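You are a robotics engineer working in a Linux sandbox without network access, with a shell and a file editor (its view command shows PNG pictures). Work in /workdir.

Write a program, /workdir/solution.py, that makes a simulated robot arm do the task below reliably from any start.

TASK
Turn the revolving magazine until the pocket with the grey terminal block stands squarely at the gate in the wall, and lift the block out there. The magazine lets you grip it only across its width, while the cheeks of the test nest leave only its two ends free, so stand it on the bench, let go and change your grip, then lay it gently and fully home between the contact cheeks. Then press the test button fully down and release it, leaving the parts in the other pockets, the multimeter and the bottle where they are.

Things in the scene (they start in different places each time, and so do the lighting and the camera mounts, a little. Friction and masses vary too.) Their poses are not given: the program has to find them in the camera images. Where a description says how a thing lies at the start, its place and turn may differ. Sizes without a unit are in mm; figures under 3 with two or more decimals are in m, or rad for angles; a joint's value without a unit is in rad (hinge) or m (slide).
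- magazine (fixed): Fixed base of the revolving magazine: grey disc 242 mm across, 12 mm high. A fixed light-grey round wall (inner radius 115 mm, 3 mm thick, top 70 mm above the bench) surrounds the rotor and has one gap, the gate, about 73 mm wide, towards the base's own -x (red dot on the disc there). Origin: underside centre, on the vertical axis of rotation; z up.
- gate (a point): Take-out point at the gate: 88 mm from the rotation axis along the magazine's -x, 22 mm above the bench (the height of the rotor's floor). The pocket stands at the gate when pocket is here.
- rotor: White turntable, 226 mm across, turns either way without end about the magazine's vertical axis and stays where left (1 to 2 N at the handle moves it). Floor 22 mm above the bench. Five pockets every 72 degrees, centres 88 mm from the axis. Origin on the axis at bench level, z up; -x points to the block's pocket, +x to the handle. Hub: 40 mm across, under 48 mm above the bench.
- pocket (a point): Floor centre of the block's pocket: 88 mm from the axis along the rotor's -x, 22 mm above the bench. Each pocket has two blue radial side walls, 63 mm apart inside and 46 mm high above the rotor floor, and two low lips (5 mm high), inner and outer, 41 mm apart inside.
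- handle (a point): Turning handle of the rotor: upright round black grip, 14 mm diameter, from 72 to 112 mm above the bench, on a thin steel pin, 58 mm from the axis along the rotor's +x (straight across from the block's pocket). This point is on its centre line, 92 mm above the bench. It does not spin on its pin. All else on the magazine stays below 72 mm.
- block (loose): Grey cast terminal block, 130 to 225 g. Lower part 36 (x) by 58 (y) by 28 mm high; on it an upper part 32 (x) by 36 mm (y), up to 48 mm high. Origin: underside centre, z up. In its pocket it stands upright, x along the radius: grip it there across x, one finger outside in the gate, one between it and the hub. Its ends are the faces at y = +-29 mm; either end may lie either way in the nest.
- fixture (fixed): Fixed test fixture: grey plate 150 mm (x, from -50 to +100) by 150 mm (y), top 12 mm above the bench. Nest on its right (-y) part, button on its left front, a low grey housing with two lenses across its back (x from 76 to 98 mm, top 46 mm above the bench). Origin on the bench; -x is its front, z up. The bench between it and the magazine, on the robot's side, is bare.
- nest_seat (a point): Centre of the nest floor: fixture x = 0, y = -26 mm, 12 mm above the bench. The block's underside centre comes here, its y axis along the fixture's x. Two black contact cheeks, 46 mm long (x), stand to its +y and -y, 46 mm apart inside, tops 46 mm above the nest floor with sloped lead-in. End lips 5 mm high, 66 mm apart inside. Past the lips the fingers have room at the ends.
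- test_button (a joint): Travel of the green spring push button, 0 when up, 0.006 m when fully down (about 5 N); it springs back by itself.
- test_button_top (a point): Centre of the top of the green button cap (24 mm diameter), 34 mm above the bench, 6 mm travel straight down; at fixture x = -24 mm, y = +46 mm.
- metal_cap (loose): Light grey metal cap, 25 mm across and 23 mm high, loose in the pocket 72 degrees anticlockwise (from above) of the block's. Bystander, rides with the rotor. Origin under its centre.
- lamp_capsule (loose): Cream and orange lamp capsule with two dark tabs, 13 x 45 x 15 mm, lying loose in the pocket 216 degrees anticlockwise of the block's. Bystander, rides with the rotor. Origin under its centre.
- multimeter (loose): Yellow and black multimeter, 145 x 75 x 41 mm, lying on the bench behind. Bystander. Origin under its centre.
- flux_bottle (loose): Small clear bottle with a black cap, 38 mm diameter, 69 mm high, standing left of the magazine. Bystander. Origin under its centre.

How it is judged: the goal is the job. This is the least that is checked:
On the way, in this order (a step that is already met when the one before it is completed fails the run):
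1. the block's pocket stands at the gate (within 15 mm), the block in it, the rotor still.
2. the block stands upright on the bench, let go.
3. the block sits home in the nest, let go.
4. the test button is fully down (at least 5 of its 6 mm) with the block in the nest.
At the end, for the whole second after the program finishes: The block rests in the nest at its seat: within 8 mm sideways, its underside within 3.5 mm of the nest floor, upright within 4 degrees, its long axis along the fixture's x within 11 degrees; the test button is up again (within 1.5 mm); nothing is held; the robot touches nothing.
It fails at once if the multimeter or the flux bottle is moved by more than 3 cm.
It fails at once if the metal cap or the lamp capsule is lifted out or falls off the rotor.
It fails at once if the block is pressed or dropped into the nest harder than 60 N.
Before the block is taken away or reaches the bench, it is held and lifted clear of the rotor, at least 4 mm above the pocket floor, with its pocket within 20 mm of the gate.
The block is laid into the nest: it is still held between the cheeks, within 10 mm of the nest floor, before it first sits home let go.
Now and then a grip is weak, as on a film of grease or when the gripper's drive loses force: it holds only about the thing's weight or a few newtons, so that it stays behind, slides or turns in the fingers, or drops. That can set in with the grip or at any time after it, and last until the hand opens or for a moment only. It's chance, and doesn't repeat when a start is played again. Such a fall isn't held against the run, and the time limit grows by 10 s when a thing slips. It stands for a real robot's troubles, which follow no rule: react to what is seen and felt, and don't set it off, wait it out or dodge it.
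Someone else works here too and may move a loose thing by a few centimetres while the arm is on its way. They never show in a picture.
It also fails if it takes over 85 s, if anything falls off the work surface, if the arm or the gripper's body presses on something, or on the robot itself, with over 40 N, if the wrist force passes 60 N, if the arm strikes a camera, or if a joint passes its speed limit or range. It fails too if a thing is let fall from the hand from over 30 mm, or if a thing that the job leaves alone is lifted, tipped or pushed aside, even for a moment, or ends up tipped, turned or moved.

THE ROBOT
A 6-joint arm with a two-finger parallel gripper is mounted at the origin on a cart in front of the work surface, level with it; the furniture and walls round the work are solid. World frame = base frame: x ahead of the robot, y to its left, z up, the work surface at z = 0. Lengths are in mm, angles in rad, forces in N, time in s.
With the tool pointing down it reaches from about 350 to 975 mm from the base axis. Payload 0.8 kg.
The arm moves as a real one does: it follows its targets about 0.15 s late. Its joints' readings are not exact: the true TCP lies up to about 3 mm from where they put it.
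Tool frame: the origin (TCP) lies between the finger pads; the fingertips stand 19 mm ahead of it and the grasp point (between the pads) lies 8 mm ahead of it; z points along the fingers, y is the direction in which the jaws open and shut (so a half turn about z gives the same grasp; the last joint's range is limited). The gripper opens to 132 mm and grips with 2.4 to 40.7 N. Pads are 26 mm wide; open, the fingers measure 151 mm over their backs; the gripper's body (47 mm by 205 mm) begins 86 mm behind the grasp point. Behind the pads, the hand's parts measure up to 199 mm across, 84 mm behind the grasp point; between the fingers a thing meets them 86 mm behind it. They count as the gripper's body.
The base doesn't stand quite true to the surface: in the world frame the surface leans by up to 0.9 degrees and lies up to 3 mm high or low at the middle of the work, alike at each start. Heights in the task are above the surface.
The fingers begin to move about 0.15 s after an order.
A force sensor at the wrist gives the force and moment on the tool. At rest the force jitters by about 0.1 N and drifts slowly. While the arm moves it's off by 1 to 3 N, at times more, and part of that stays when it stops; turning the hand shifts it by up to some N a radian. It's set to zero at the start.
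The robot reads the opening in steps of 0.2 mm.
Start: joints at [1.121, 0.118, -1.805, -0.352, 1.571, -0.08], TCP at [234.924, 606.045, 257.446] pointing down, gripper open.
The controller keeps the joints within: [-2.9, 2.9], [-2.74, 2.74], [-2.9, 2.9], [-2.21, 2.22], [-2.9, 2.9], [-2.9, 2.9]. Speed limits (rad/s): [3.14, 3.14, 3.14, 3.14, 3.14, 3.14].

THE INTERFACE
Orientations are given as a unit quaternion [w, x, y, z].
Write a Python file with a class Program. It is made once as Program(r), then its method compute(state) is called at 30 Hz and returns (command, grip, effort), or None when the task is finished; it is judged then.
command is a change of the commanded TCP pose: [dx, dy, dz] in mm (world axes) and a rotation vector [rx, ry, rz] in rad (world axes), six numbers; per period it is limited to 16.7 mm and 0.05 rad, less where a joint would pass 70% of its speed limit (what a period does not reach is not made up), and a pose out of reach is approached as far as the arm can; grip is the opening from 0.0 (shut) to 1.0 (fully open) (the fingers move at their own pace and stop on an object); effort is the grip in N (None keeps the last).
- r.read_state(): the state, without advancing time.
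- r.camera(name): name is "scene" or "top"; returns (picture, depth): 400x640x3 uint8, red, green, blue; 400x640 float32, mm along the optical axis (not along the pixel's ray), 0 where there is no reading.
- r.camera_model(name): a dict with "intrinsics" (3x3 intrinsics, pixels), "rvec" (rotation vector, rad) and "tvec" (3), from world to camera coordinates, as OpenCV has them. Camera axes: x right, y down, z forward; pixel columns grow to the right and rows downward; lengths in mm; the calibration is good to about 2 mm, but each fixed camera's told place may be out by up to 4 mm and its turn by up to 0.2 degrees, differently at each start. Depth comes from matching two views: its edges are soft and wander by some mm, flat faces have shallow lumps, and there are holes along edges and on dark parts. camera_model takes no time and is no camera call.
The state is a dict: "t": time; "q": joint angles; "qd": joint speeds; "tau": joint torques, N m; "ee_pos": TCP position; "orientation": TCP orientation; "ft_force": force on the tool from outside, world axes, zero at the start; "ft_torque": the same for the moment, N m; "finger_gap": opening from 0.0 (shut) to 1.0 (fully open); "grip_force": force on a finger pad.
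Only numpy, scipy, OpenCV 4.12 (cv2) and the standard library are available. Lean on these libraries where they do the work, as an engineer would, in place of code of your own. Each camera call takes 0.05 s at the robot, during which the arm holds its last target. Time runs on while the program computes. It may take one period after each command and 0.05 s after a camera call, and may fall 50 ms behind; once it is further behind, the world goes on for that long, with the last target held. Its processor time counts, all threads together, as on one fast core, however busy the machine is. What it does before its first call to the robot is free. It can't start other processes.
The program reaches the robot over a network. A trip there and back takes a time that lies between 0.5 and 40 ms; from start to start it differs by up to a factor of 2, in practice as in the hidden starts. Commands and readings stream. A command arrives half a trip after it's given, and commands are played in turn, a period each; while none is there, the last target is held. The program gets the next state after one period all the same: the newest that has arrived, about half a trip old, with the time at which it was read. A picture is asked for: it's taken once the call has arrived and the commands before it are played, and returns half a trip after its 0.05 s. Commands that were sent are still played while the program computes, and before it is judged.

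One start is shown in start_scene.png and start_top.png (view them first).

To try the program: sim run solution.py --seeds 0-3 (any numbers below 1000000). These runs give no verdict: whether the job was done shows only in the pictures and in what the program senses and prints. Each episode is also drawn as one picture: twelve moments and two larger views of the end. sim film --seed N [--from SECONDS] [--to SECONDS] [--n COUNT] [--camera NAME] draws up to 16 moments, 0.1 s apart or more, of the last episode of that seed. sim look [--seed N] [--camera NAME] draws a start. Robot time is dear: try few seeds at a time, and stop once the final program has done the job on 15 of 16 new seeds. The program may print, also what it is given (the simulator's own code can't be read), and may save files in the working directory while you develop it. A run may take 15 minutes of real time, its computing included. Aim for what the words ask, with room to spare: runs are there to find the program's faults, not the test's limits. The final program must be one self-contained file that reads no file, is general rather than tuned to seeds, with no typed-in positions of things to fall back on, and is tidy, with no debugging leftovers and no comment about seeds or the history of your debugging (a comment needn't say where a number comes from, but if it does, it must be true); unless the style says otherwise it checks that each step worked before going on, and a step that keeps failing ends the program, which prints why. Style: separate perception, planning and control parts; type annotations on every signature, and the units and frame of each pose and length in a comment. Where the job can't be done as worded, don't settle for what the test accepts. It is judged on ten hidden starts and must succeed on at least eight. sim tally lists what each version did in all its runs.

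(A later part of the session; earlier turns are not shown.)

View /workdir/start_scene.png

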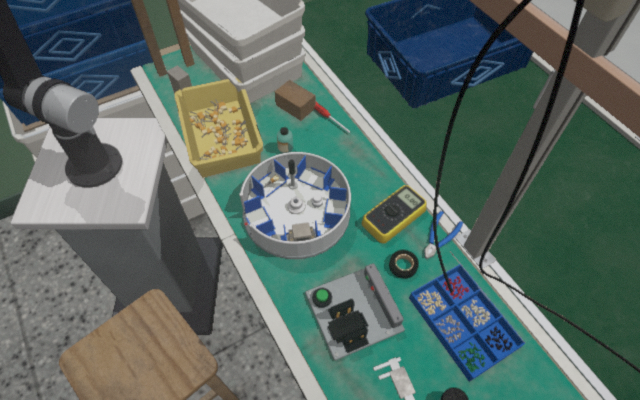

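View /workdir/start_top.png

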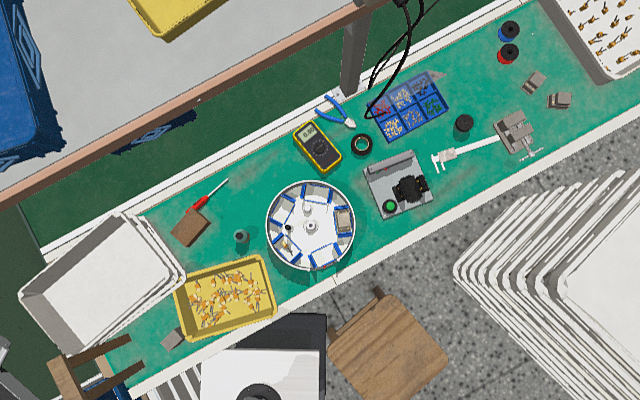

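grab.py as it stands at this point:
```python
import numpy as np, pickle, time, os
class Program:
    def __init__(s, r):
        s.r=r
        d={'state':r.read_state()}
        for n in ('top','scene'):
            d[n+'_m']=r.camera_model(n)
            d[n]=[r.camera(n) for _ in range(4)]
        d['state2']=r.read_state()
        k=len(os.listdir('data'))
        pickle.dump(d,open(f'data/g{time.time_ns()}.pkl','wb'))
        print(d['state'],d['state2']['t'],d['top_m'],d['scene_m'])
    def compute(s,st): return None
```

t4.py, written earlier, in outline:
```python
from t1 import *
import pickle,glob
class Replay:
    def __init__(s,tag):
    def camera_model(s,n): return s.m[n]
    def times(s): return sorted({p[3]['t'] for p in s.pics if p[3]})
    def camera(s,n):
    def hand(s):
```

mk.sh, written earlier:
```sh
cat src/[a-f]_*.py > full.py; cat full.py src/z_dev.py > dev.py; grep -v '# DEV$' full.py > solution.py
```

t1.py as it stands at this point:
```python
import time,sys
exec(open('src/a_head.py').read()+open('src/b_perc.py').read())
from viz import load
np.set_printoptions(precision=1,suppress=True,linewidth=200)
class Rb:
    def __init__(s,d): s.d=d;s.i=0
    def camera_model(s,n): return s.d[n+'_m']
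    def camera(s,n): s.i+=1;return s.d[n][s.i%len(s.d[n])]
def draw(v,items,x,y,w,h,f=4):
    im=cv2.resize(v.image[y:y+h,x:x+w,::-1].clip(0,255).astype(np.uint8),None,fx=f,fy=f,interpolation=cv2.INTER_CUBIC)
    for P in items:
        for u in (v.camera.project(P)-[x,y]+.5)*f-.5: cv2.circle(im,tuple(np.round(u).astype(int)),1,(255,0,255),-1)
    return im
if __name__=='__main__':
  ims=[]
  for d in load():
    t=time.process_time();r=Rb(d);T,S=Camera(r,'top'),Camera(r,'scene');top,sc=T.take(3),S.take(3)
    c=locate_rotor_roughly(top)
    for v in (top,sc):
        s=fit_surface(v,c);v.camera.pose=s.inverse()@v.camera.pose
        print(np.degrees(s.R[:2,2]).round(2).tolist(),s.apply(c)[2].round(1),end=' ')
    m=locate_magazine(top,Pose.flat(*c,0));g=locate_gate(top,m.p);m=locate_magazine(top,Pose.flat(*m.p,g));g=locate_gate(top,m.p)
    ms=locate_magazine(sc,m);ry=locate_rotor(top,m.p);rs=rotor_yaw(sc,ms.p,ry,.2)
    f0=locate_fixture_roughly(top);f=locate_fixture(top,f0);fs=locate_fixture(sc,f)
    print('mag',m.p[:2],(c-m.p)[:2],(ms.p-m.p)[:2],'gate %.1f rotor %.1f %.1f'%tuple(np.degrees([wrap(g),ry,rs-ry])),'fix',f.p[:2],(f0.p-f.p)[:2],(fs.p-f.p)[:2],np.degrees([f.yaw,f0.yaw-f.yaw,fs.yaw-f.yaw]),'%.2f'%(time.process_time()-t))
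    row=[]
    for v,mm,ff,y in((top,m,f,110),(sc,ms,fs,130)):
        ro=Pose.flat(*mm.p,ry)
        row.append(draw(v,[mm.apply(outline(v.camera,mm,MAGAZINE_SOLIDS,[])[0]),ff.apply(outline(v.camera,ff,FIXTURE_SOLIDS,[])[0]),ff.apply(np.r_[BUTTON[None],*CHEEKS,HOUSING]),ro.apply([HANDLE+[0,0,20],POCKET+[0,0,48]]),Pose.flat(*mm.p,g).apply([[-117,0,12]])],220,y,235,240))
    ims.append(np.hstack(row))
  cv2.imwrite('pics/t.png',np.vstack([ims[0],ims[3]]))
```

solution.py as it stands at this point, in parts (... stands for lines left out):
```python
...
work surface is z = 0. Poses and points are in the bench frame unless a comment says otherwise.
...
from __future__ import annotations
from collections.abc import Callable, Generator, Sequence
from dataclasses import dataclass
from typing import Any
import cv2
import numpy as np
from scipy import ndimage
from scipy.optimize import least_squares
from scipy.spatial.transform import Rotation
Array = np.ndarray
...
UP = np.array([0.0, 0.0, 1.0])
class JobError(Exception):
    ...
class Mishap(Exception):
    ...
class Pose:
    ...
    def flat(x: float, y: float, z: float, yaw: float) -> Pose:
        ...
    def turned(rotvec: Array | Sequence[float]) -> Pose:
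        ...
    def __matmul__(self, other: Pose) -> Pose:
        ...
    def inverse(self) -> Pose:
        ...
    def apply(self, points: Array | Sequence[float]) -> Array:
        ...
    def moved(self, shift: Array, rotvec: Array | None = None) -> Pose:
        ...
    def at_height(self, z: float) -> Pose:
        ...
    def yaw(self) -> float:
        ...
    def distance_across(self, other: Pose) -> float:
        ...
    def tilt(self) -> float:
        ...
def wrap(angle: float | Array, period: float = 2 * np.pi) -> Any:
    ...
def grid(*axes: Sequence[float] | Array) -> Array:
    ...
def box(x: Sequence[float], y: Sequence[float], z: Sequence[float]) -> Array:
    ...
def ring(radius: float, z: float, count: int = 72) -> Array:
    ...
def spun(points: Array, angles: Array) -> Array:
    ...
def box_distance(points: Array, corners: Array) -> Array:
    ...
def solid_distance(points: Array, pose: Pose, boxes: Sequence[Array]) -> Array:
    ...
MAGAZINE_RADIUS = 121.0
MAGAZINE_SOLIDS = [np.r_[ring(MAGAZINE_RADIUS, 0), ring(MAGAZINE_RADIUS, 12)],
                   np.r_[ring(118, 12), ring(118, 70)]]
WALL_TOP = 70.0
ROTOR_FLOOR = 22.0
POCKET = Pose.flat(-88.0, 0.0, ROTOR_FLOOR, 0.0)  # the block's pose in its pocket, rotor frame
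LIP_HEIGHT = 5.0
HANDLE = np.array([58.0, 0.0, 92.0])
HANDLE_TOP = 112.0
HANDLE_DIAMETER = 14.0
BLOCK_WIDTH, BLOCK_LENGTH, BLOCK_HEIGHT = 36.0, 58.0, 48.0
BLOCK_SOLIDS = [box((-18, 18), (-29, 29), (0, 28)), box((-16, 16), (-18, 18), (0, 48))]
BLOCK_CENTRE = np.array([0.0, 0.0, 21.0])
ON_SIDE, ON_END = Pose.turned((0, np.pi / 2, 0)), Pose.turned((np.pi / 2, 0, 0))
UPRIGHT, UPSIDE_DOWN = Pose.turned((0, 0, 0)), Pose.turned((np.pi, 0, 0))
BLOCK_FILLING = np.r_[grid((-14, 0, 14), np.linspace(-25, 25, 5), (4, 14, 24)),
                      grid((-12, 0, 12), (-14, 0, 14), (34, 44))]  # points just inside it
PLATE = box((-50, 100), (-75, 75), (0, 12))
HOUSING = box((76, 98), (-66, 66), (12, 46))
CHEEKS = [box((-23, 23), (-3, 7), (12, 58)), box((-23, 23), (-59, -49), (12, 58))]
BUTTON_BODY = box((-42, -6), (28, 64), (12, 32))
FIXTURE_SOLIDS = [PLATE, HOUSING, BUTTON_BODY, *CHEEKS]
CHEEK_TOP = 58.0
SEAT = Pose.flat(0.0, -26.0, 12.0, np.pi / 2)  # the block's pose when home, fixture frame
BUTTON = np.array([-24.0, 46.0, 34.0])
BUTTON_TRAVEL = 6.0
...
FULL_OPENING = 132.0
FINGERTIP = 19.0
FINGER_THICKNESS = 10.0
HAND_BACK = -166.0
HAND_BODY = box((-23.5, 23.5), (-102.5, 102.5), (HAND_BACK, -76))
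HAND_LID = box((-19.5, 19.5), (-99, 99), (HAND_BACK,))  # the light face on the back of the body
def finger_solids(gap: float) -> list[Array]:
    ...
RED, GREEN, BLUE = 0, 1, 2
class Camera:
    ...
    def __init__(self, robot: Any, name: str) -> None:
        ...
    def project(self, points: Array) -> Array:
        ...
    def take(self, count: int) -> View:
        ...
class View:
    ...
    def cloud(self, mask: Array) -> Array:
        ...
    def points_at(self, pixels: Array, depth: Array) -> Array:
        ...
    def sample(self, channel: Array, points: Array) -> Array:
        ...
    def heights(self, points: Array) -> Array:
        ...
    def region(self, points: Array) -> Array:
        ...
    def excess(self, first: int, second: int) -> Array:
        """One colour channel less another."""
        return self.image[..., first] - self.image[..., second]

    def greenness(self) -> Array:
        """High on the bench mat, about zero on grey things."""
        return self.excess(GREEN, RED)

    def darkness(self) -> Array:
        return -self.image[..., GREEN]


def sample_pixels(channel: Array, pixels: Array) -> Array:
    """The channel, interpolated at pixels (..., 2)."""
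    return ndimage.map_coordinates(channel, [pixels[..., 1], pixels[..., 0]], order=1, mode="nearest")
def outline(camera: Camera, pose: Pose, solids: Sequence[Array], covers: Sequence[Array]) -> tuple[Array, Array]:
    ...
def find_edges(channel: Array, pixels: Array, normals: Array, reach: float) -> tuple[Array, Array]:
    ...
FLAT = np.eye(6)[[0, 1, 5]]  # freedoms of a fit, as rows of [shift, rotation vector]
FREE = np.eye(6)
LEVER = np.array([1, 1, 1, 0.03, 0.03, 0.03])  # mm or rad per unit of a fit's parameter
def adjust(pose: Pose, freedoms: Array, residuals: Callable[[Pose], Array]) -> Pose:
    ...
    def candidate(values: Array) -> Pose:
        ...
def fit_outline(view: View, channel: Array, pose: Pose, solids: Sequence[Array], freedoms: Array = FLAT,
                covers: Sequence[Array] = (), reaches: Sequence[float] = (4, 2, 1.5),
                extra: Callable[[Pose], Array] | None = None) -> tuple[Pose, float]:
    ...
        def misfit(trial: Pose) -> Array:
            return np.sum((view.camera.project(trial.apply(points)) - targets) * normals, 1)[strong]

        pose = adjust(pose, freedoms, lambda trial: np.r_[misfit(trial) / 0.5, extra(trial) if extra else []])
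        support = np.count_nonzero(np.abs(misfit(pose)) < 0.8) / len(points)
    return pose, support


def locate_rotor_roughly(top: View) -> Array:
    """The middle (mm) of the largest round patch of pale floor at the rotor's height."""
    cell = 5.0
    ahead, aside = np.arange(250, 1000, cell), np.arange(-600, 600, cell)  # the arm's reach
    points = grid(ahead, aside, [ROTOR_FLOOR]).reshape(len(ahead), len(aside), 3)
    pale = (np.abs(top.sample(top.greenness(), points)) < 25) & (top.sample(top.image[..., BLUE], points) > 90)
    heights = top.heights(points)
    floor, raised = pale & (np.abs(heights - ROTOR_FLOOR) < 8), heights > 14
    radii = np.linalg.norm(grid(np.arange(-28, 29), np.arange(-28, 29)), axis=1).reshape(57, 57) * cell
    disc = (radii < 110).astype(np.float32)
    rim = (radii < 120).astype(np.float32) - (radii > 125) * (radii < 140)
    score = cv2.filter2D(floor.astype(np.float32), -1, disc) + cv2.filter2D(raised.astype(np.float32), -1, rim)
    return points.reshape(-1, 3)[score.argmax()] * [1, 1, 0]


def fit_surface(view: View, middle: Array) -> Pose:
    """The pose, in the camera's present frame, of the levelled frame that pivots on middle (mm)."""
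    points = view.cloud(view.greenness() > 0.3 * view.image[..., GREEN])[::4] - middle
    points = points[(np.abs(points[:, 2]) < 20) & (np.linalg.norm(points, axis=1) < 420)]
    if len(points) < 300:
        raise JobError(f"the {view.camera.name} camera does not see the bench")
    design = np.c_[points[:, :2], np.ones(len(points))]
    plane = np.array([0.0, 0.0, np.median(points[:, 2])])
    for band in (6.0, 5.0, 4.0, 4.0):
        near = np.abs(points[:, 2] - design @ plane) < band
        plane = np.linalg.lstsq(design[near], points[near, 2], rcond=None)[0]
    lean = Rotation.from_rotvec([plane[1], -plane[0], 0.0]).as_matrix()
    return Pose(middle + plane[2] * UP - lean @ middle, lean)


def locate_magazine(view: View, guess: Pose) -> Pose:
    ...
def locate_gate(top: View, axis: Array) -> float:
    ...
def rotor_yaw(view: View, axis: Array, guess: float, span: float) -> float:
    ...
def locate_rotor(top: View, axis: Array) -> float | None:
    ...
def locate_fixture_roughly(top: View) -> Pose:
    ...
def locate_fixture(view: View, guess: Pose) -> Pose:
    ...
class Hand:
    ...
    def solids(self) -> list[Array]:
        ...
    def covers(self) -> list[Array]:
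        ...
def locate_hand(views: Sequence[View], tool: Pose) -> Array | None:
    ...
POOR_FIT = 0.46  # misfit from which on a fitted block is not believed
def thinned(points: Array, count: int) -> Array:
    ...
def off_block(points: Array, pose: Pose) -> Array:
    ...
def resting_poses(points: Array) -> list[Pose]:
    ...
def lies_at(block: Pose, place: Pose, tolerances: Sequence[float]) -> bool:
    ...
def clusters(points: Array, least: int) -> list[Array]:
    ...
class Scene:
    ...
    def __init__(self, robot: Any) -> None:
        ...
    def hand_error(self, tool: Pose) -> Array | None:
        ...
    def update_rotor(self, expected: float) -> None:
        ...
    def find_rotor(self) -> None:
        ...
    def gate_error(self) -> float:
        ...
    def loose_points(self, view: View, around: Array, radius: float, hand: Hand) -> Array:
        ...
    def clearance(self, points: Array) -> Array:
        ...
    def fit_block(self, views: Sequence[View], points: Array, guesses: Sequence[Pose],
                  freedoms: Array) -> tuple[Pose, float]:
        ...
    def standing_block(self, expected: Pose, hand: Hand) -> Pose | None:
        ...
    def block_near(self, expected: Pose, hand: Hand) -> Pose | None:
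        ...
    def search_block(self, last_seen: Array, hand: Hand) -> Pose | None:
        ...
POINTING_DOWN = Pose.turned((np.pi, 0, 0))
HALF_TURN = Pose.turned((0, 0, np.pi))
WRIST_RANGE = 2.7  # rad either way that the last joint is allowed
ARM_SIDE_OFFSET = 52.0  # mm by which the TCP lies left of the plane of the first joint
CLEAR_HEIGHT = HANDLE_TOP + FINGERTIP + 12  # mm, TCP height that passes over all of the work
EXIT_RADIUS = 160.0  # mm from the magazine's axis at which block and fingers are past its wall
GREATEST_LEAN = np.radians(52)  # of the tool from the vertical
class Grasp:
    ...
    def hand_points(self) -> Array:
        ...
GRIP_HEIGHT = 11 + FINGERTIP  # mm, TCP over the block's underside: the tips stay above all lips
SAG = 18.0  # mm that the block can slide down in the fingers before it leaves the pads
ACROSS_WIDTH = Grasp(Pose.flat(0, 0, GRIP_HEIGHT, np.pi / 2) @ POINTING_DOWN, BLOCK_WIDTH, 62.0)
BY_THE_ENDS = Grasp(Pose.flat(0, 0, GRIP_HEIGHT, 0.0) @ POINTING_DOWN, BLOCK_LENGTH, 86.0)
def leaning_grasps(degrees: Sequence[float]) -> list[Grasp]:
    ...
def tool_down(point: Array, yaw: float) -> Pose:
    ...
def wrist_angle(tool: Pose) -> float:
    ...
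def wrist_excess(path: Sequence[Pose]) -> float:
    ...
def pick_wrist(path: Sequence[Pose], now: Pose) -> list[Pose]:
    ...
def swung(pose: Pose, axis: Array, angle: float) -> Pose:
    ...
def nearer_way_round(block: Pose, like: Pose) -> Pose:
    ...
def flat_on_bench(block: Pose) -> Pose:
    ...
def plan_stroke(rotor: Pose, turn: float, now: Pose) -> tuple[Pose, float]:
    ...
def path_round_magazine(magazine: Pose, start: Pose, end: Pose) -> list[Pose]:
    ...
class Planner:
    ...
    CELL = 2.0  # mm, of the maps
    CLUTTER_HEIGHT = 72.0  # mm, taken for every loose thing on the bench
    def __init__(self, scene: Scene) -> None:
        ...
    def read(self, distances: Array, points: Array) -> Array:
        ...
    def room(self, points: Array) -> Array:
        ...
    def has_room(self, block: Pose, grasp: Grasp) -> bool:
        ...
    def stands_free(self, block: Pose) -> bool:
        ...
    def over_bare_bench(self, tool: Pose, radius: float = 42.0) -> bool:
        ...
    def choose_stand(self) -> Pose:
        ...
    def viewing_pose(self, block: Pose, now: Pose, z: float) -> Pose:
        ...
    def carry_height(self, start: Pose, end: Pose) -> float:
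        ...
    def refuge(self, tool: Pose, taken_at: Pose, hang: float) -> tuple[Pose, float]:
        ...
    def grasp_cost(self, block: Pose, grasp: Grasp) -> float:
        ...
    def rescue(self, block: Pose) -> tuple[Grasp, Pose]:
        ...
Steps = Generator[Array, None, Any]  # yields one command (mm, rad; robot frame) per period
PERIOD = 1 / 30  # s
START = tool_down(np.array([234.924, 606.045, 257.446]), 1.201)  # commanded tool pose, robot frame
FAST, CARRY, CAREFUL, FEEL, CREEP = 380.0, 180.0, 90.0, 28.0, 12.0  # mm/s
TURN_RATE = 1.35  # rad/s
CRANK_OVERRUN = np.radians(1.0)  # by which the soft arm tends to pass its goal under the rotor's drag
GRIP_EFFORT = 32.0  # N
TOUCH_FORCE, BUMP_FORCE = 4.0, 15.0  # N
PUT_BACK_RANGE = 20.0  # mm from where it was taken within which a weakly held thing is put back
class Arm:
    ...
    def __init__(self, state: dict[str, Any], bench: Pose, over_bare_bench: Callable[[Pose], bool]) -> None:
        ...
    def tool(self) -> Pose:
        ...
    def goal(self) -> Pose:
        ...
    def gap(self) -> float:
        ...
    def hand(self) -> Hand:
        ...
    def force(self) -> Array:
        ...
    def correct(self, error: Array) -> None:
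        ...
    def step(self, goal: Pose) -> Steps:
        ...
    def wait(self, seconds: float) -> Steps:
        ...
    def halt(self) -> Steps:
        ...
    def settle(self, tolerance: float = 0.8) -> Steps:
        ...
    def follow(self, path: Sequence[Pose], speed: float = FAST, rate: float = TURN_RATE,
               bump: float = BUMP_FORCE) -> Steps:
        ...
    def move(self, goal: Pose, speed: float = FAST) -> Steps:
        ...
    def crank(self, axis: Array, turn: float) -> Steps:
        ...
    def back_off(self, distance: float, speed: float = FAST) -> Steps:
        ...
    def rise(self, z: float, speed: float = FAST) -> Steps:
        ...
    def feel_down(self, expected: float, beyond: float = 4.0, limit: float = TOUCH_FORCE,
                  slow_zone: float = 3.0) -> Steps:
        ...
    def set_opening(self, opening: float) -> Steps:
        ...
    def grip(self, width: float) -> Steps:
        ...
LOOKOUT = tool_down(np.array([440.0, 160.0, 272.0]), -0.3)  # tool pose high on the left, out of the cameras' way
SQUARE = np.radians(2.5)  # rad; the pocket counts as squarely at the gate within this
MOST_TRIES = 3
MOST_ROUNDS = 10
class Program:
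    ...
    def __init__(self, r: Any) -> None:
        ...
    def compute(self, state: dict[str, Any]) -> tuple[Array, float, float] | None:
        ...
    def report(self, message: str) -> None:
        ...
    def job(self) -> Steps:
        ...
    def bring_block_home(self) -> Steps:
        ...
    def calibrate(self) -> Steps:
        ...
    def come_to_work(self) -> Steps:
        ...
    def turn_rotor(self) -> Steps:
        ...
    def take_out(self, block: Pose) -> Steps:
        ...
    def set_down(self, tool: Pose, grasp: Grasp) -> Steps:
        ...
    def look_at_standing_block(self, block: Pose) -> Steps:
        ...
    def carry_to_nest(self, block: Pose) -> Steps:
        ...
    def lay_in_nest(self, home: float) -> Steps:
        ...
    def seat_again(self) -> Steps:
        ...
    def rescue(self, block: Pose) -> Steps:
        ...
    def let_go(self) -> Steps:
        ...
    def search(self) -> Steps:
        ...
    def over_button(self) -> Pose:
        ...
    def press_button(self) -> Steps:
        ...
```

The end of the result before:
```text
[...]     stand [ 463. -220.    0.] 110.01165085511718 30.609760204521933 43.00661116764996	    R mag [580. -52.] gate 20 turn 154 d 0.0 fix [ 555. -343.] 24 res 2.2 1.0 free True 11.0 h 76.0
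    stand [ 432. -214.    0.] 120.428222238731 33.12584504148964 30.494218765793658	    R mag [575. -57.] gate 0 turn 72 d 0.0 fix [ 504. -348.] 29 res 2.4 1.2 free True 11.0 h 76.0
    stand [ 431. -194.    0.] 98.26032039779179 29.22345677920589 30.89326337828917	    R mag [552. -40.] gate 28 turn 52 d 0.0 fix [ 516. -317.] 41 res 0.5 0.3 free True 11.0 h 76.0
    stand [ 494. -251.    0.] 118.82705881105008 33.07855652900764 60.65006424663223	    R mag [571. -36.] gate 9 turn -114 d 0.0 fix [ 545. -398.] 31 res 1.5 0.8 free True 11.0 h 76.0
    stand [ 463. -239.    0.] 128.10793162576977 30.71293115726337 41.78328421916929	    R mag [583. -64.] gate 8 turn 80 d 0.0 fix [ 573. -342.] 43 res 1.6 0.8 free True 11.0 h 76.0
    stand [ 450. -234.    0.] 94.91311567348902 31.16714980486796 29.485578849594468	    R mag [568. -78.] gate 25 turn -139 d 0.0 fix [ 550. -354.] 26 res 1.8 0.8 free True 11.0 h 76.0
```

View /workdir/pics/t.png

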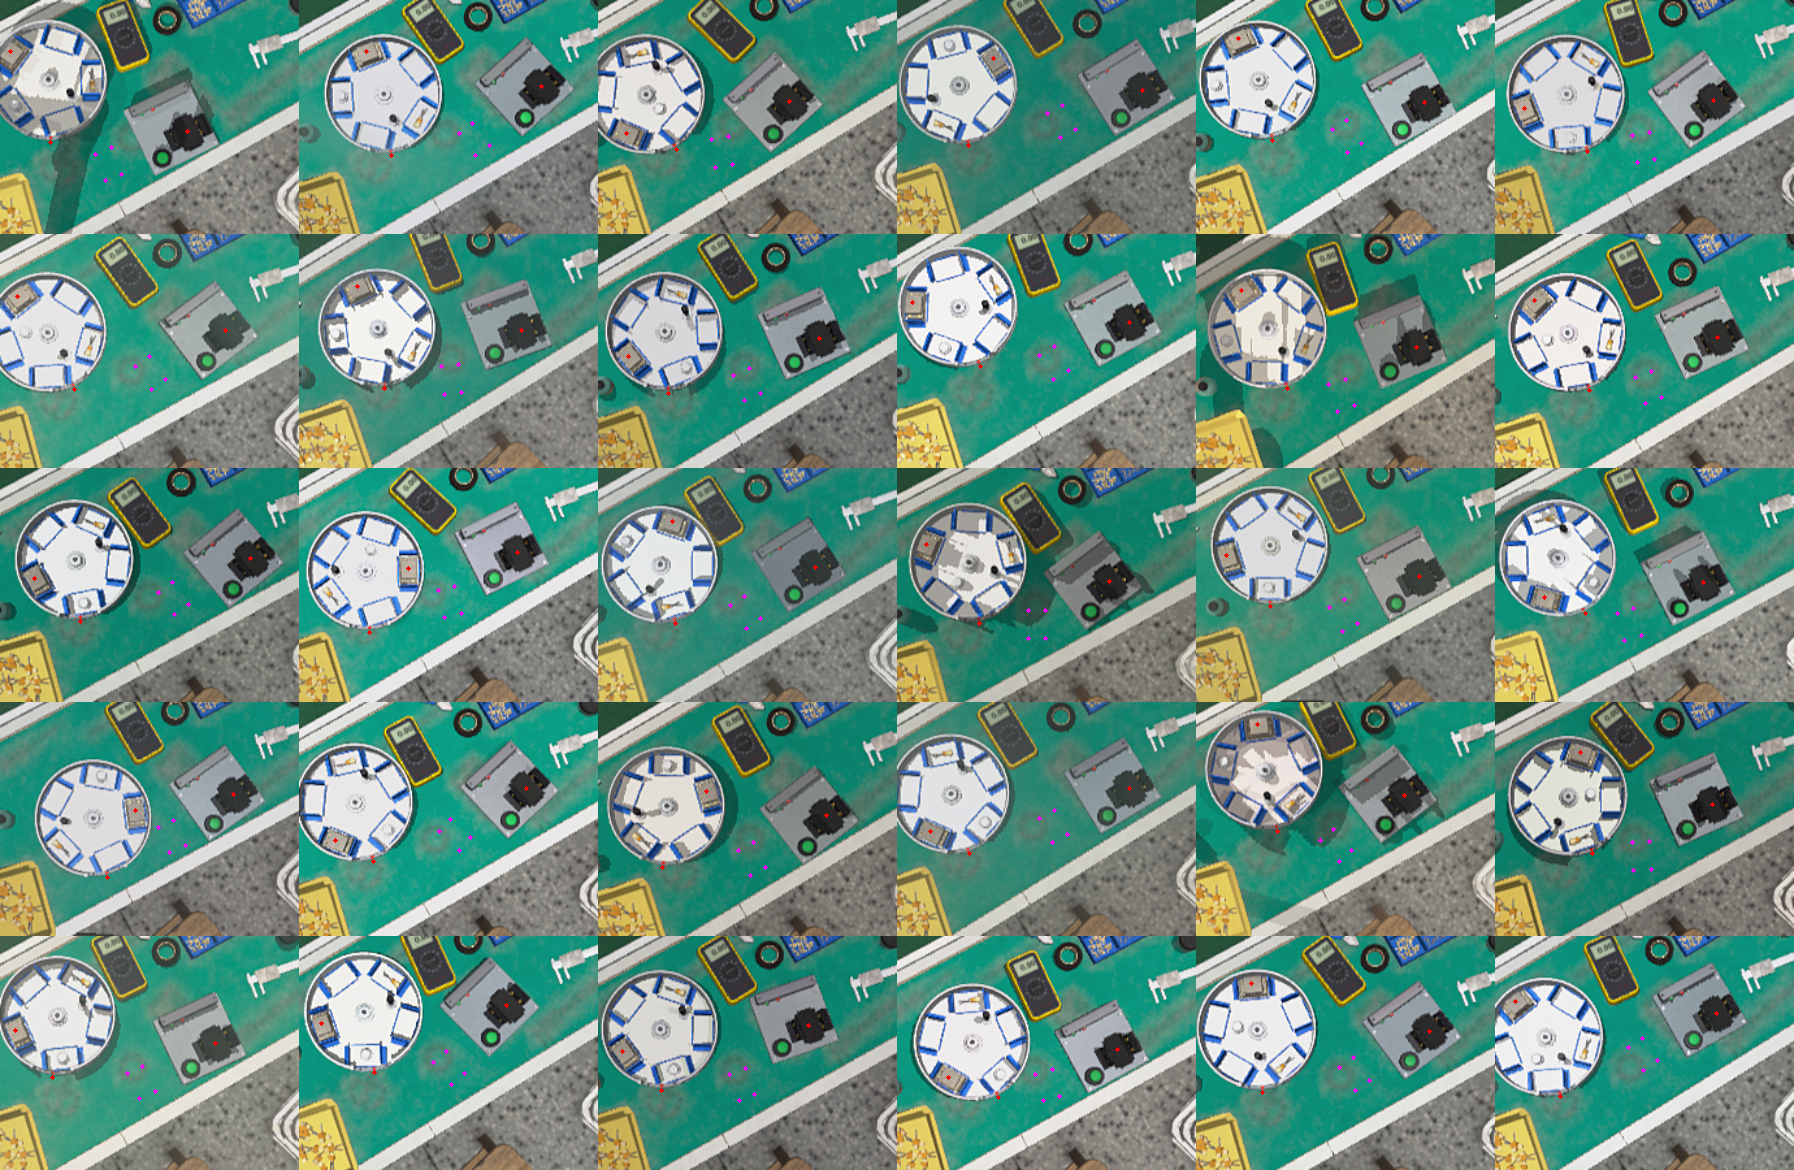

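```bash
cd /workdir; rm -f data/s*.png data/[rp]1*; echo '{"150.445":[[58,108,0,"drop"]],"145.942":[[58,60,0,"drop"]]}' > faults.json; sim run dev.py --seeds 109,123,1,5 | grep -v "near\|hand \[\|standing"
```

```text
seed 109: ran (54.33 s, 0.67 s of it while the program computed)
  peaks (forces smoothed over 0.04 s; joint_speed as a share of its limit): {'wrist_N': 14.87, 'joint_speed': 0.53}
  printed:
    TAG 167.538
    stand [ 488.2  -252.68    0.  ] 125.61612405066025 31.37944319518465 59.775509149344145
      gate error [107.29  72.73]
      gate error [72.73  0.8 ]
      gate error 0.7999999999999502
     20.0 s  the pocket stands at the gate
     28.4 s  the block is set on the bench
     30.3 s  the block stands on the bench
     33.2 s  the grip is weak
      search 631 0.28 [ 473.15 -258.23   -1.55] tilt 3.4 yaw 126.8 []
     39.4 s  the block stands on the bench
      touch 0.1683139605895576
     49.2 s  the block is home
      button -0.24361024817236654
     53.0 s  the button was fully down
     53.0 s  done
seed 123: ran (47.49 s, 0.38 s of it while the program computed)
  peaks (forces smoothed over 0.04 s; joint_speed as a share of its limit): {'wrist_N': 16.56, 'joint_speed': 0.49}
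  printed:
    TAG 166.611
    stand [ 447.64 -214.44    0.  ] 132.56811530316233 31.62758987469965 33.15215091619089
      gate error [-105.74  -71.69]
      gate error [-71.69   1.2 ]
      gate error 1.1999999999998998
     22.6 s  the pocket stands at the gate
     30.9 s  the block is set on the bench
     32.8 s  the block stands on the bench
      touch 0.6905948966710227
     42.4 s  the block is home
      button -0.35519423854320564
     46.1 s  the button was fully down
     46.1 s  done
seed 1: ran (84.67 s, 1.43 s of it while the program computed)
  peaks (forces smoothed over 0.04 s; joint_speed as a share of its limit): {'wrist_N': 13.55, 'joint_speed': 0.51}
  printed:
    TAG 150.445
    stand [ 420.82 -185.52    0.  ] 120.67287292461835 30.95356347777195 30.99257020283619
      gate error [-41.73  -0.  ]
      gate error -1.0177774980683254e-13
     13.2 s  the pocket stands at the gate
     15.5 s  the grip is weak
      search 439 0.25 [468.51 -44.94  20.93] tilt 5.3 yaw 13.1 [array([ 0.41, -0.26, -1.16])]
      gate error -0.1271270753817979
     21.2 s  the pocket stands at the gate
     29.4 s  the block is set on the bench
     31.4 s  the block stands on the bench
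    INJECT drop 35.475 [ 488.44 -277.94  107.11]
     35.7 s  the block slipped out of its grip
      search 851 0.27 [ 509.2  -303.91   15.75] tilt 87.8 yaw 80.9 []
     43.2 s  moving the block to where it can be set upright
      rescue 48.0 2.315259757910242 0.0
      search 762 0.2 [ 410.77 -203.79   16.  ] tilt 87.3 yaw 36.2 []
     55.6 s  setting the block upright
      rescue 58.0 42.3030062412726 45.0
     69.2 s  the block stands on the bench
      touch 1.4938791655967023
     79.8 s  the block is home
      button 1.9301215224585562
     83.2 s  the button was fully down
     83.2 s  done
seed 5: ran (35.71 s, 0.43 s of it while the program computed)
  peaks (forces smoothed over 0.04 s; joint_speed as a share of its limit): {'wrist_N': 3.52, 'joint_speed': 0.53}
  printed:
    TAG 145.942
    stand [ 496.35 -235.49    0.  ] 104.195366144795 30.32884374691622 68.87160431479158
      gate error [-47.4  -0.4]
      gate error -0.40000000000010233
     12.0 s  the pocket stands at the gate
     20.0 s  the block is set on the bench
     22.0 s  the block stands on the bench
    INJECT drop 25.8 [ 517.51 -296.35  107.8 ]
     26.0 s  the block slipped out of its grip
      search 724 0.22 [ 549.13 -321.43   37.64] tilt 87.6 yaw 74.1 []
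     33.5 s  giving up: the block lies where the hand cannot get at it
seed 1 drawn, picture: /workdir/pics/film_70_1.png
seed 5 drawn, picture: /workdir/pics/film_70_5.png
seed 109 drawn, picture: /workdir/pics/film_70_109.png
seed 123 drawn, picture: /workdir/pics/film_70_123.png
4 run
```

```bash
cd /workdir; rm -f faults.json data/[rp]1*; grep -n "DEV\|seed" solution.py; md5sum solution.py; sim run solution.py --seeds 200-207
```

```text
71e0f154815ab4218dc080adff09c1bc  solution.py
seed 200: ran (41.03 s, 0.27 s of it while the program computed)
  peaks (forces smoothed over 0.04 s; joint_speed as a share of its limit): {'wrist_N': 15.96, 'joint_speed': 0.52}
  printed:
     15.8 s  the pocket stands at the gate
     24.2 s  the block is set on the bench
     26.2 s  the block stands on the bench
     35.8 s  the block is home
     39.7 s  the button was fully down
     39.7 s  done
seed 201: ran (39.72 s, 0.36 s of it while the program computed)
  peaks (forces smoothed over 0.04 s; joint_speed as a share of its limit): {'wrist_N': 15.09, 'joint_speed': 0.5}
  printed:
     14.8 s  the pocket stands at the gate
     23.0 s  the block is set on the bench
     25.1 s  the block stands on the bench
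     34.8 s  the block is home
     38.4 s  the button was fully down
     38.4 s  done
seed 202: ran (38.48 s, 0.11 s of it while the program computed)
  peaks (forces smoothed over 0.04 s; joint_speed as a share of its limit): {'wrist_N': 16.32, 'joint_speed': 0.49}
  printed:
     11.1 s  the pocket stands at the gate
     19.0 s  the block is set on the bench
     21.0 s  the block stands on the bench
     33.5 s  the block is home
     37.2 s  the button was fully down
     37.2 s  done
seed 203: ran (48.0 s, 0.23 s of it while the program computed)
  peaks (forces smoothed over 0.04 s; joint_speed as a share of its limit): {'wrist_N': 14.24, 'joint_speed': 0.51}
  printed:
     19.9 s  the pocket stands at the gate
     28.2 s  the block is set on the bench
     30.2 s  the block stands on the bench
     43.0 s  the block is home
     46.7 s  the button was fully down
     46.7 s  done
seed 204: ran (39.89 s, 0.14 s of it while the program computed)
  peaks (forces smoothed over 0.04 s; joint_speed as a share of its limit): {'wrist_N': 13.49, 'joint_speed': 0.52}
  printed:
     14.8 s  the pocket stands at the gate
     23.1 s  the block is set on the bench
     25.1 s  the block stands on the bench
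     34.8 s  the block is home
     38.6 s  the button was fully down
     38.6 s  done
seed 205: ran (38.91 s, 0.17 s of it while the program computed)
  peaks (forces smoothed over 0.04 s; joint_speed as a share of its limit): {'wrist_N': 15.93, 'joint_speed': 0.5}
  printed:
     13.1 s  the pocket stands at the gate
     21.3 s  the block is set on the bench
     23.3 s  the block stands on the bench
     33.0 s  the block is home
     37.6 s  the button was fully down
     37.6 s  done
seed 206: ran (1.71 s)
  peaks (forces smoothed over 0.04 s; joint_speed as a share of its limit): {'wrist_N': 0.62, 'joint_speed': 0.01}
  printed:
    giving up: the top camera does not find the magazine
seed 207: ran (48.78 s, 0.41 s of it while the program computed)
  peaks (forces smoothed over 0.04 s; joint_speed as a share of its limit): {'wrist_N': 13.45, 'joint_speed': 0.5}
  printed:
     17.1 s  the pocket stands at the gate
     24.9 s  the block is set on the bench
     26.9 s  the block stands on the bench
     36.0 s  the block is in the nest, but did not feel home
     43.2 s  the block is home
     47.5 s  the button was fully down
     47.5 s  done
seed 200 drawn, picture: /workdir/pics/film_78_200.png
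seed 201 drawn, picture: /workdir/pics/film_78_201.png
seed 202 drawn, picture: /workdir/pics/film_78_202.png
seed 203 drawn, picture: /workdir/pics/film_78_203.png
seed 204 drawn, picture: /workdir/pics/film_78_204.png
seed 205 drawn, picture: /workdir/pics/film_78_205.png
seed 207 drawn, picture: /workdir/pics/film_78_207.png
8 run
```

```bash
cd /workdir; sim run grab.py --seeds 206 >/dev/null; cat > t10.py <<'E'
from t4 import *
d=load()[-1];r=Rb(d);T=Camera(r,'top');top=T.take(3);c=locate_rotor_roughly(top);print(c);s=fit_surface(top,c);T.pose=s.inverse()@T.pose
g=Pose.flat(*c,0);p,sup=fit_outline(top,top.greenness(),g,MAGAZINE_SOLIDS,FLAT[:2]);print(p.p,sup)
a=draw(top,[p.apply(outline(T,p,MAGAZINE_SOLIDS,[])[0])],0,0,640,400,2);cv2.imwrite('pics/t.png',a)
u=T.project(p.p).astype(int);print(top.image[u[1]+12,u[0]+12],top.image[200:260,380:420].mean((0,1)))
E
python3 t10.py
```

View /workdir/pics/t.png

```text
[705. 595.   0.]
[721.4 598.2   0. ] 0.10396039603960396
[ 78.   89.  103.3] [107.6 137.2 124.3]
```

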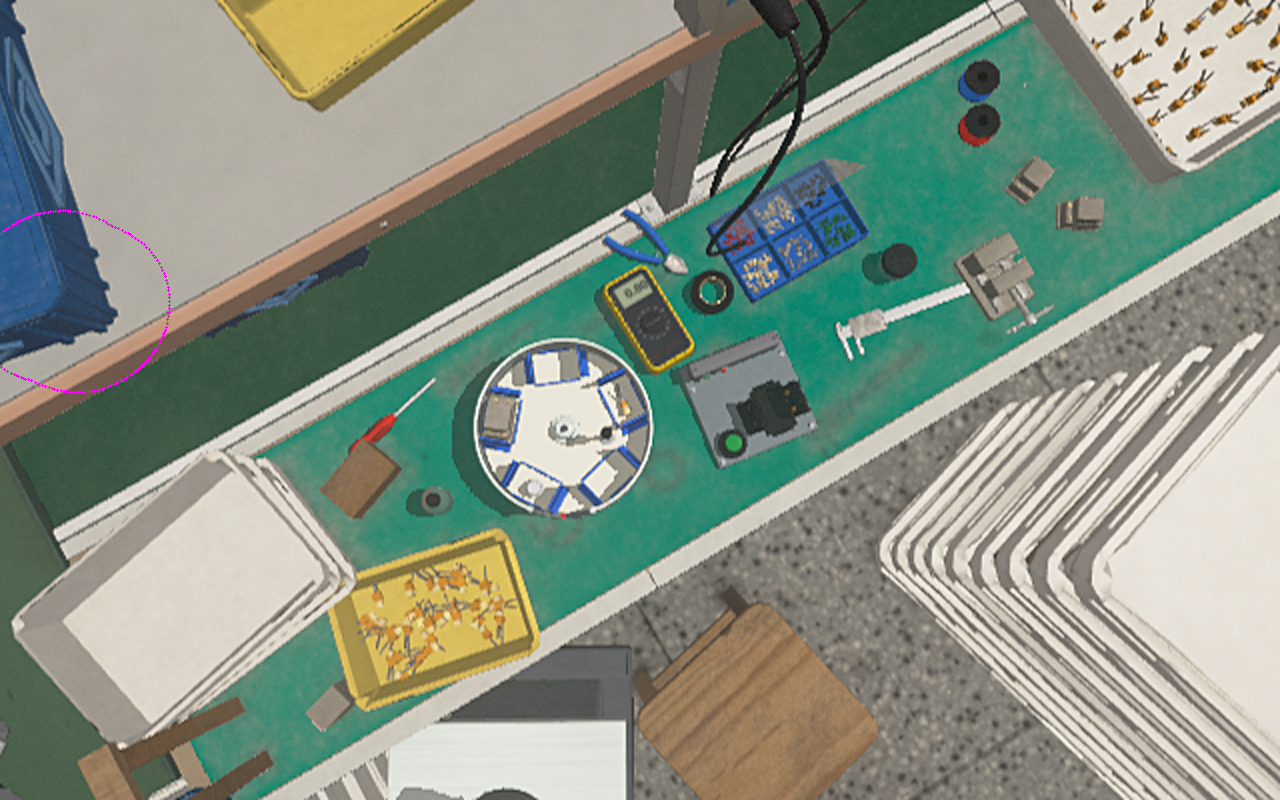

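```bash
cd /workdir; cat > t11.py <<'E'
from t4 import *
for d in load():
    r=Rb(d);T=Camera(r,'top');top=T.take(3);S=Camera(r,'scene');sc=S.take(3);c=np.array([550,-80,0.])
    print([ (fit_surface(v,c).apply(c)[2].round(1),np.degrees(fit_surface(v,c).R[:2,2]).round(2).tolist()) for v in (top,sc)])
P=grid(np.arange(510,600,5),np.arange(-110,-20,5),[22]);print(np.nanpercentile(top.heights(P),[10,50,90]),np.percentile(top.sample(top.greenness(),P),[10,50,90]))
E
python3 t11.py
```

```text
[(np.float64(2.6), [0.29, 0.46]), (np.float64(-3.0), [0.1, 0.34])]
[(np.float64(-1.8), [0.28, 0.16]), (np.float64(0.2), [0.13, 0.04])]
[(np.float64(2.4), [0.18, 0.23]), (np.float64(6.3), [0.31, 0.09])]
[(np.float64(2.4), [0.09, 0.12]), (np.float64(0.2), [0.1, 0.01])]
[(np.float64(0.4), [0.17, 0.23]), (np.float64(2.4), [0.11, 0.22])]
[(np.float64(3.6), [0.15, 0.4]), (np.float64(3.5), [0.0, 0.2])]
[(np.float64(1.2), [0.34, 0.25]), (np.float64(3.7), [0.25, 0.26])]
[(np.float64(2.3), [0.14, 0.22]), (np.float64(0.6), [0.22, 0.14])]
[(np.float64(-8.5), [0.16, 0.4]), (np.float64(1.3), [0.22, 0.23])]
[10.4 12.3 19. ] [-4.5 -3.8  2.7]
```

```bash
cd /workdir; python3 - <<'E'
s=open('src/b_perc.py').read()
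a=s.index("def locate_rotor_roughly");b=s.index("def fit_surface")
s=s[:a]+'''def locate_rotor_roughly(top: View) -> Array:
    """The middle (mm, robot frame) of the round patch that stands above the mat and has a pale floor."""
    cell = 5.0
    ahead, aside = np.arange(250, 1000, cell), np.arange(-600, 600, cell)  # the arm's reach
    points = grid(ahead, aside, [ROTOR_FLOOR]).reshape(len(ahead), len(aside), 3)
    heights, mat = top.heights(points), top.sample(top.mat().astype(np.float32), points) > 0.5
    heights -= np.median(heights[mat & (np.abs(heights) < 30)])
    floor = ~mat & (top.sample(top.image[..., BLUE], points) > 70) & (np.abs(heights - ROTOR_FLOOR) < 10)
    raised = (heights > 12) & (heights < HANDLE_TOP)
    radii = np.linalg.norm(grid(np.arange(-29, 30), np.arange(-29, 30)), axis=1).reshape(59, 59) * cell
    disc, rim = radii < 112, (radii > 125) & (radii < 145)
    score = cv2.filter2D(floor + raised.astype(float), -1, disc / disc.sum() - rim / rim.sum(),
                         borderType=cv2.BORDER_CONSTANT)
    return points.reshape(-1, 3)[score.argmax()] * [1, 1, 0]


'''+s[b:]
s=s.replace('''    def darkness(self) -> Array:
''','''    def mat(self) -> Array:
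        """Mask of the pixels that have the green of the bench mat, lit or in shadow."""
        return self.greenness() > 0.3 * self.image[..., GREEN]

    def darkness(self) -> Array:
''')
s=s.replace("view.cloud(view.greenness() > 0.3 * view.image[..., GREEN])","view.cloud(view.mat())").replace("(np.abs(points[:, 2]) < 20)","(np.abs(points[:, 2]) < 25)")
open('src/b_perc.py','w').write(s)
E
sh mk.sh; cat > t12.py <<'E'
from t4 import *
import copy
for d0 in load():
    out=[]
    for dz,ds,gain in ((0,0,1),(13,0,1),(-13,0,1),(0,12,1),(0,-12,1),(0,0,.6),(0,0,1.3)):
        d=copy.copy(d0)
        for n,o in(('top',dz),('scene',ds)): d[n]=[(np.clip(a*gain,0,255).astype(np.uint8),np.where(b>0,b+o,0)) for a,b in d0[n]]
        try:
            s=Scene(Rb(d));Planner.choose_stand=lambda s:None
            v=np.r_[s.magazine.p[:2],s.fixture.p[:2],np.degrees([s.magazine.yaw,s.rotor.yaw,s.fixture.yaw])]
            if not out: v0=v
            out.append(round(float(abs(v-v0).max()),1))
        except JobError as e: out.append(str(e))
    print(v0,out)
E
python3 t12.py; sim run solution.py --seeds 206
```

View /workdir/pics/film_78_202.png

```text
[ 518.7 -116.8  532.9 -367.8   14.5   95.2   25.3] [0.0, 2.3, 1.7, 0.0, 0.0, 0.0, 0.1]
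[ 556.4  -27.7  572.5 -382.7   10.7   52.4   21.8] [0.0, 2.8, 2.2, 0.0, 0.0, 0.0, 0.1]
[ 551.4  -57.5  515.7 -354.2   -5.  -118.8   33.5] [0.0, 2.6, 2.0, 0.0, 0.0, 0.1, 0.1]
[ 555.3  -74.7  522.  -347.5   -2.2   48.    37. ] [0.0, 2.8, 1.8, 0.0, 0.0, 0.0, 0.1]
[ 590.1  -45.3  555.  -374.2    4.2   51.6   18.7] [0.0, 2.4, 1.7, 0.0, 0.0, 0.0, 0.0]
[ 502.4 -129.4  561.5 -361.6    7.3  137.6   30.2] [0.0, 2.2, 1.7, 0.0, 0.0, 0.0, 0.1]
[ 592.8  -61.3  498.8 -321.9   -3.1   82.    20.5] [0.0, 1.5, 1.4, 0.0, 0.0, 0.0, 0.1]
[ 557.2  -54.2  549.6 -395.7    2.2  -84.4   18.4] [0.0, 2.6, 2.1, 0.0, 0.0, 0.0, 0.0]
[ 557.2  -54.2  549.6 -395.7    2.2  -84.4   18.4] ['the block and the handle are not seen on the rotor', 'the block and the handle are not seen on the rotor', 'the block and the handle are not seen on the rotor', 'the block and the handle are not seen on the rotor', 'the block and the handle are not seen on the rotor', 'the block and the handle are not seen on the rotor', 'the block and the handle are not seen on the rotor']
seed 206: ran (1.71 s)
  peaks (forces smoothed over 0.04 s; joint_speed as a share of its limit): {'wrist_N': 0.62, 'joint_speed': 0.01}
  printed:
    giving up: the block and the handle are not seen on the rotor
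1 run
```

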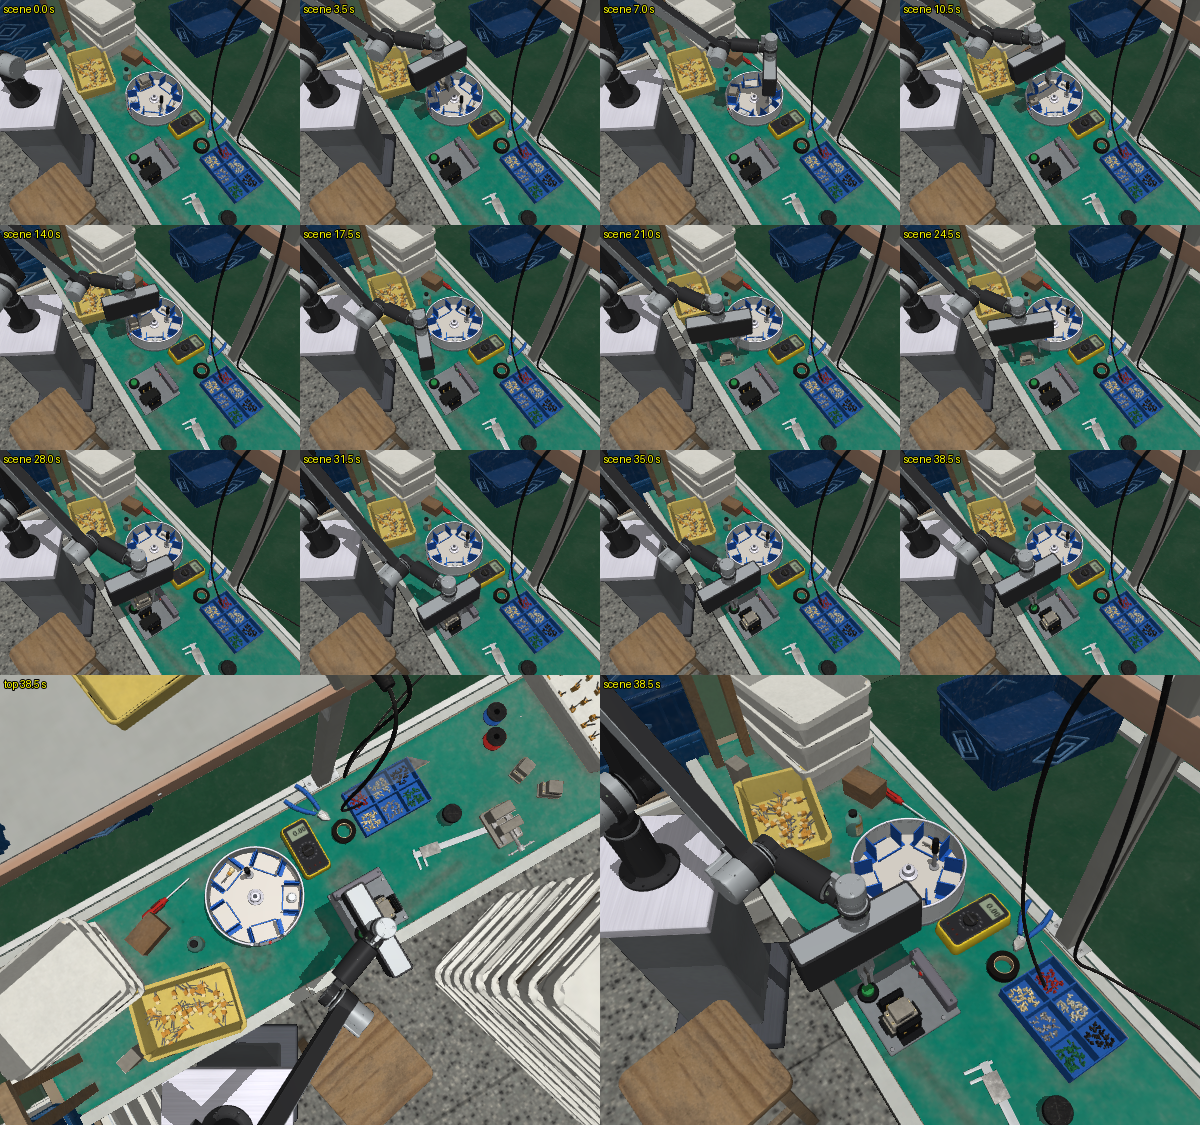

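```bash
cd /workdir; cat > t10.py <<'E'
from t4 import *
d=load()[-1];r=Rb(d);T=Camera(r,'top');top=T.take(3);c=locate_rotor_roughly(top);print(c);s=fit_surface(top,c);T.pose=s.inverse()@T.pose
g=Pose.flat(*c,0);p=locate_magazine(top,g);print(p.p)
y=rotor_yaw(top,p.p,0,.7);print(np.degrees(y))
o=y+np.arange(5)*2*np.pi/5
marks = np.r_[POCKET.p + grid((-8, 0, 8), (-10, 0, 10), [BLOCK_HEIGHT]),HANDLE + grid((-3, 0, 3), (-3, 0, 3), [15])]
print(top.heights(p.p+spun(marks,o)))
u=T.project(p.p).astype(int)-60
a=draw(top,[p.apply(outline(T,p,MAGAZINE_SOLIDS,[])[0]),(p.p+spun(marks,o)).reshape(-1,3)],u[0],u[1],120,120,6)
vv,uu=np.mgrid[:400,:640];z=top.points_at(np.stack([uu,vv],-1).astype(float),top.depth)[...,2]
b=cv2.applyColorMap(np.clip((np.nan_to_num(z,nan=-10)+10)*2,0,255).astype(np.uint8),cv2.COLORMAP_TURBO)[u[1]:u[1]+120,u[0]:u[0]+120]
cv2.imwrite('pics/t.png',np.hstack([a,cv2.resize(b,None,fx=6,fy=6,interpolation=0)]))
E
python3 t10.py
```

View /workdir/pics/t.png

```text
[545. -80.   0.]
[542.9 -81.3   0. ]
-28.107045659157606
[[34.2 40.6 22.9 36.2 37.  23.1 25.8 23.1 21.4 23.1 20.2 20.6 23.4 18.9 20.7 22.  23.4 23.5]
 [21.2 21.5 22.2 21.3 22.3 18.7 22.8 19.  19.2 19.9 19.9 21.8 22.  21.1 19.8 20.3 21.6 18. ]
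 [18.6 19.1 20.3 21.4 24.7 24.6 21.6 26.4 29.4 21.9 21.1 19.9 22.7 21.2 19.1 20.6 19.7 19.8]
 [17.9 20.2 19.6 17.9 19.4 17.5 19.4 19.2 17.5 20.9 20.5 17.2 21.3 21.6 19.2 22.  21.  19.3]
 [63.6 66.1 51.7 63.4 65.  49.6 66.2 65.3 52.7  nan  nan  nan  nan  nan  nan  nan  nan  nan]]
```

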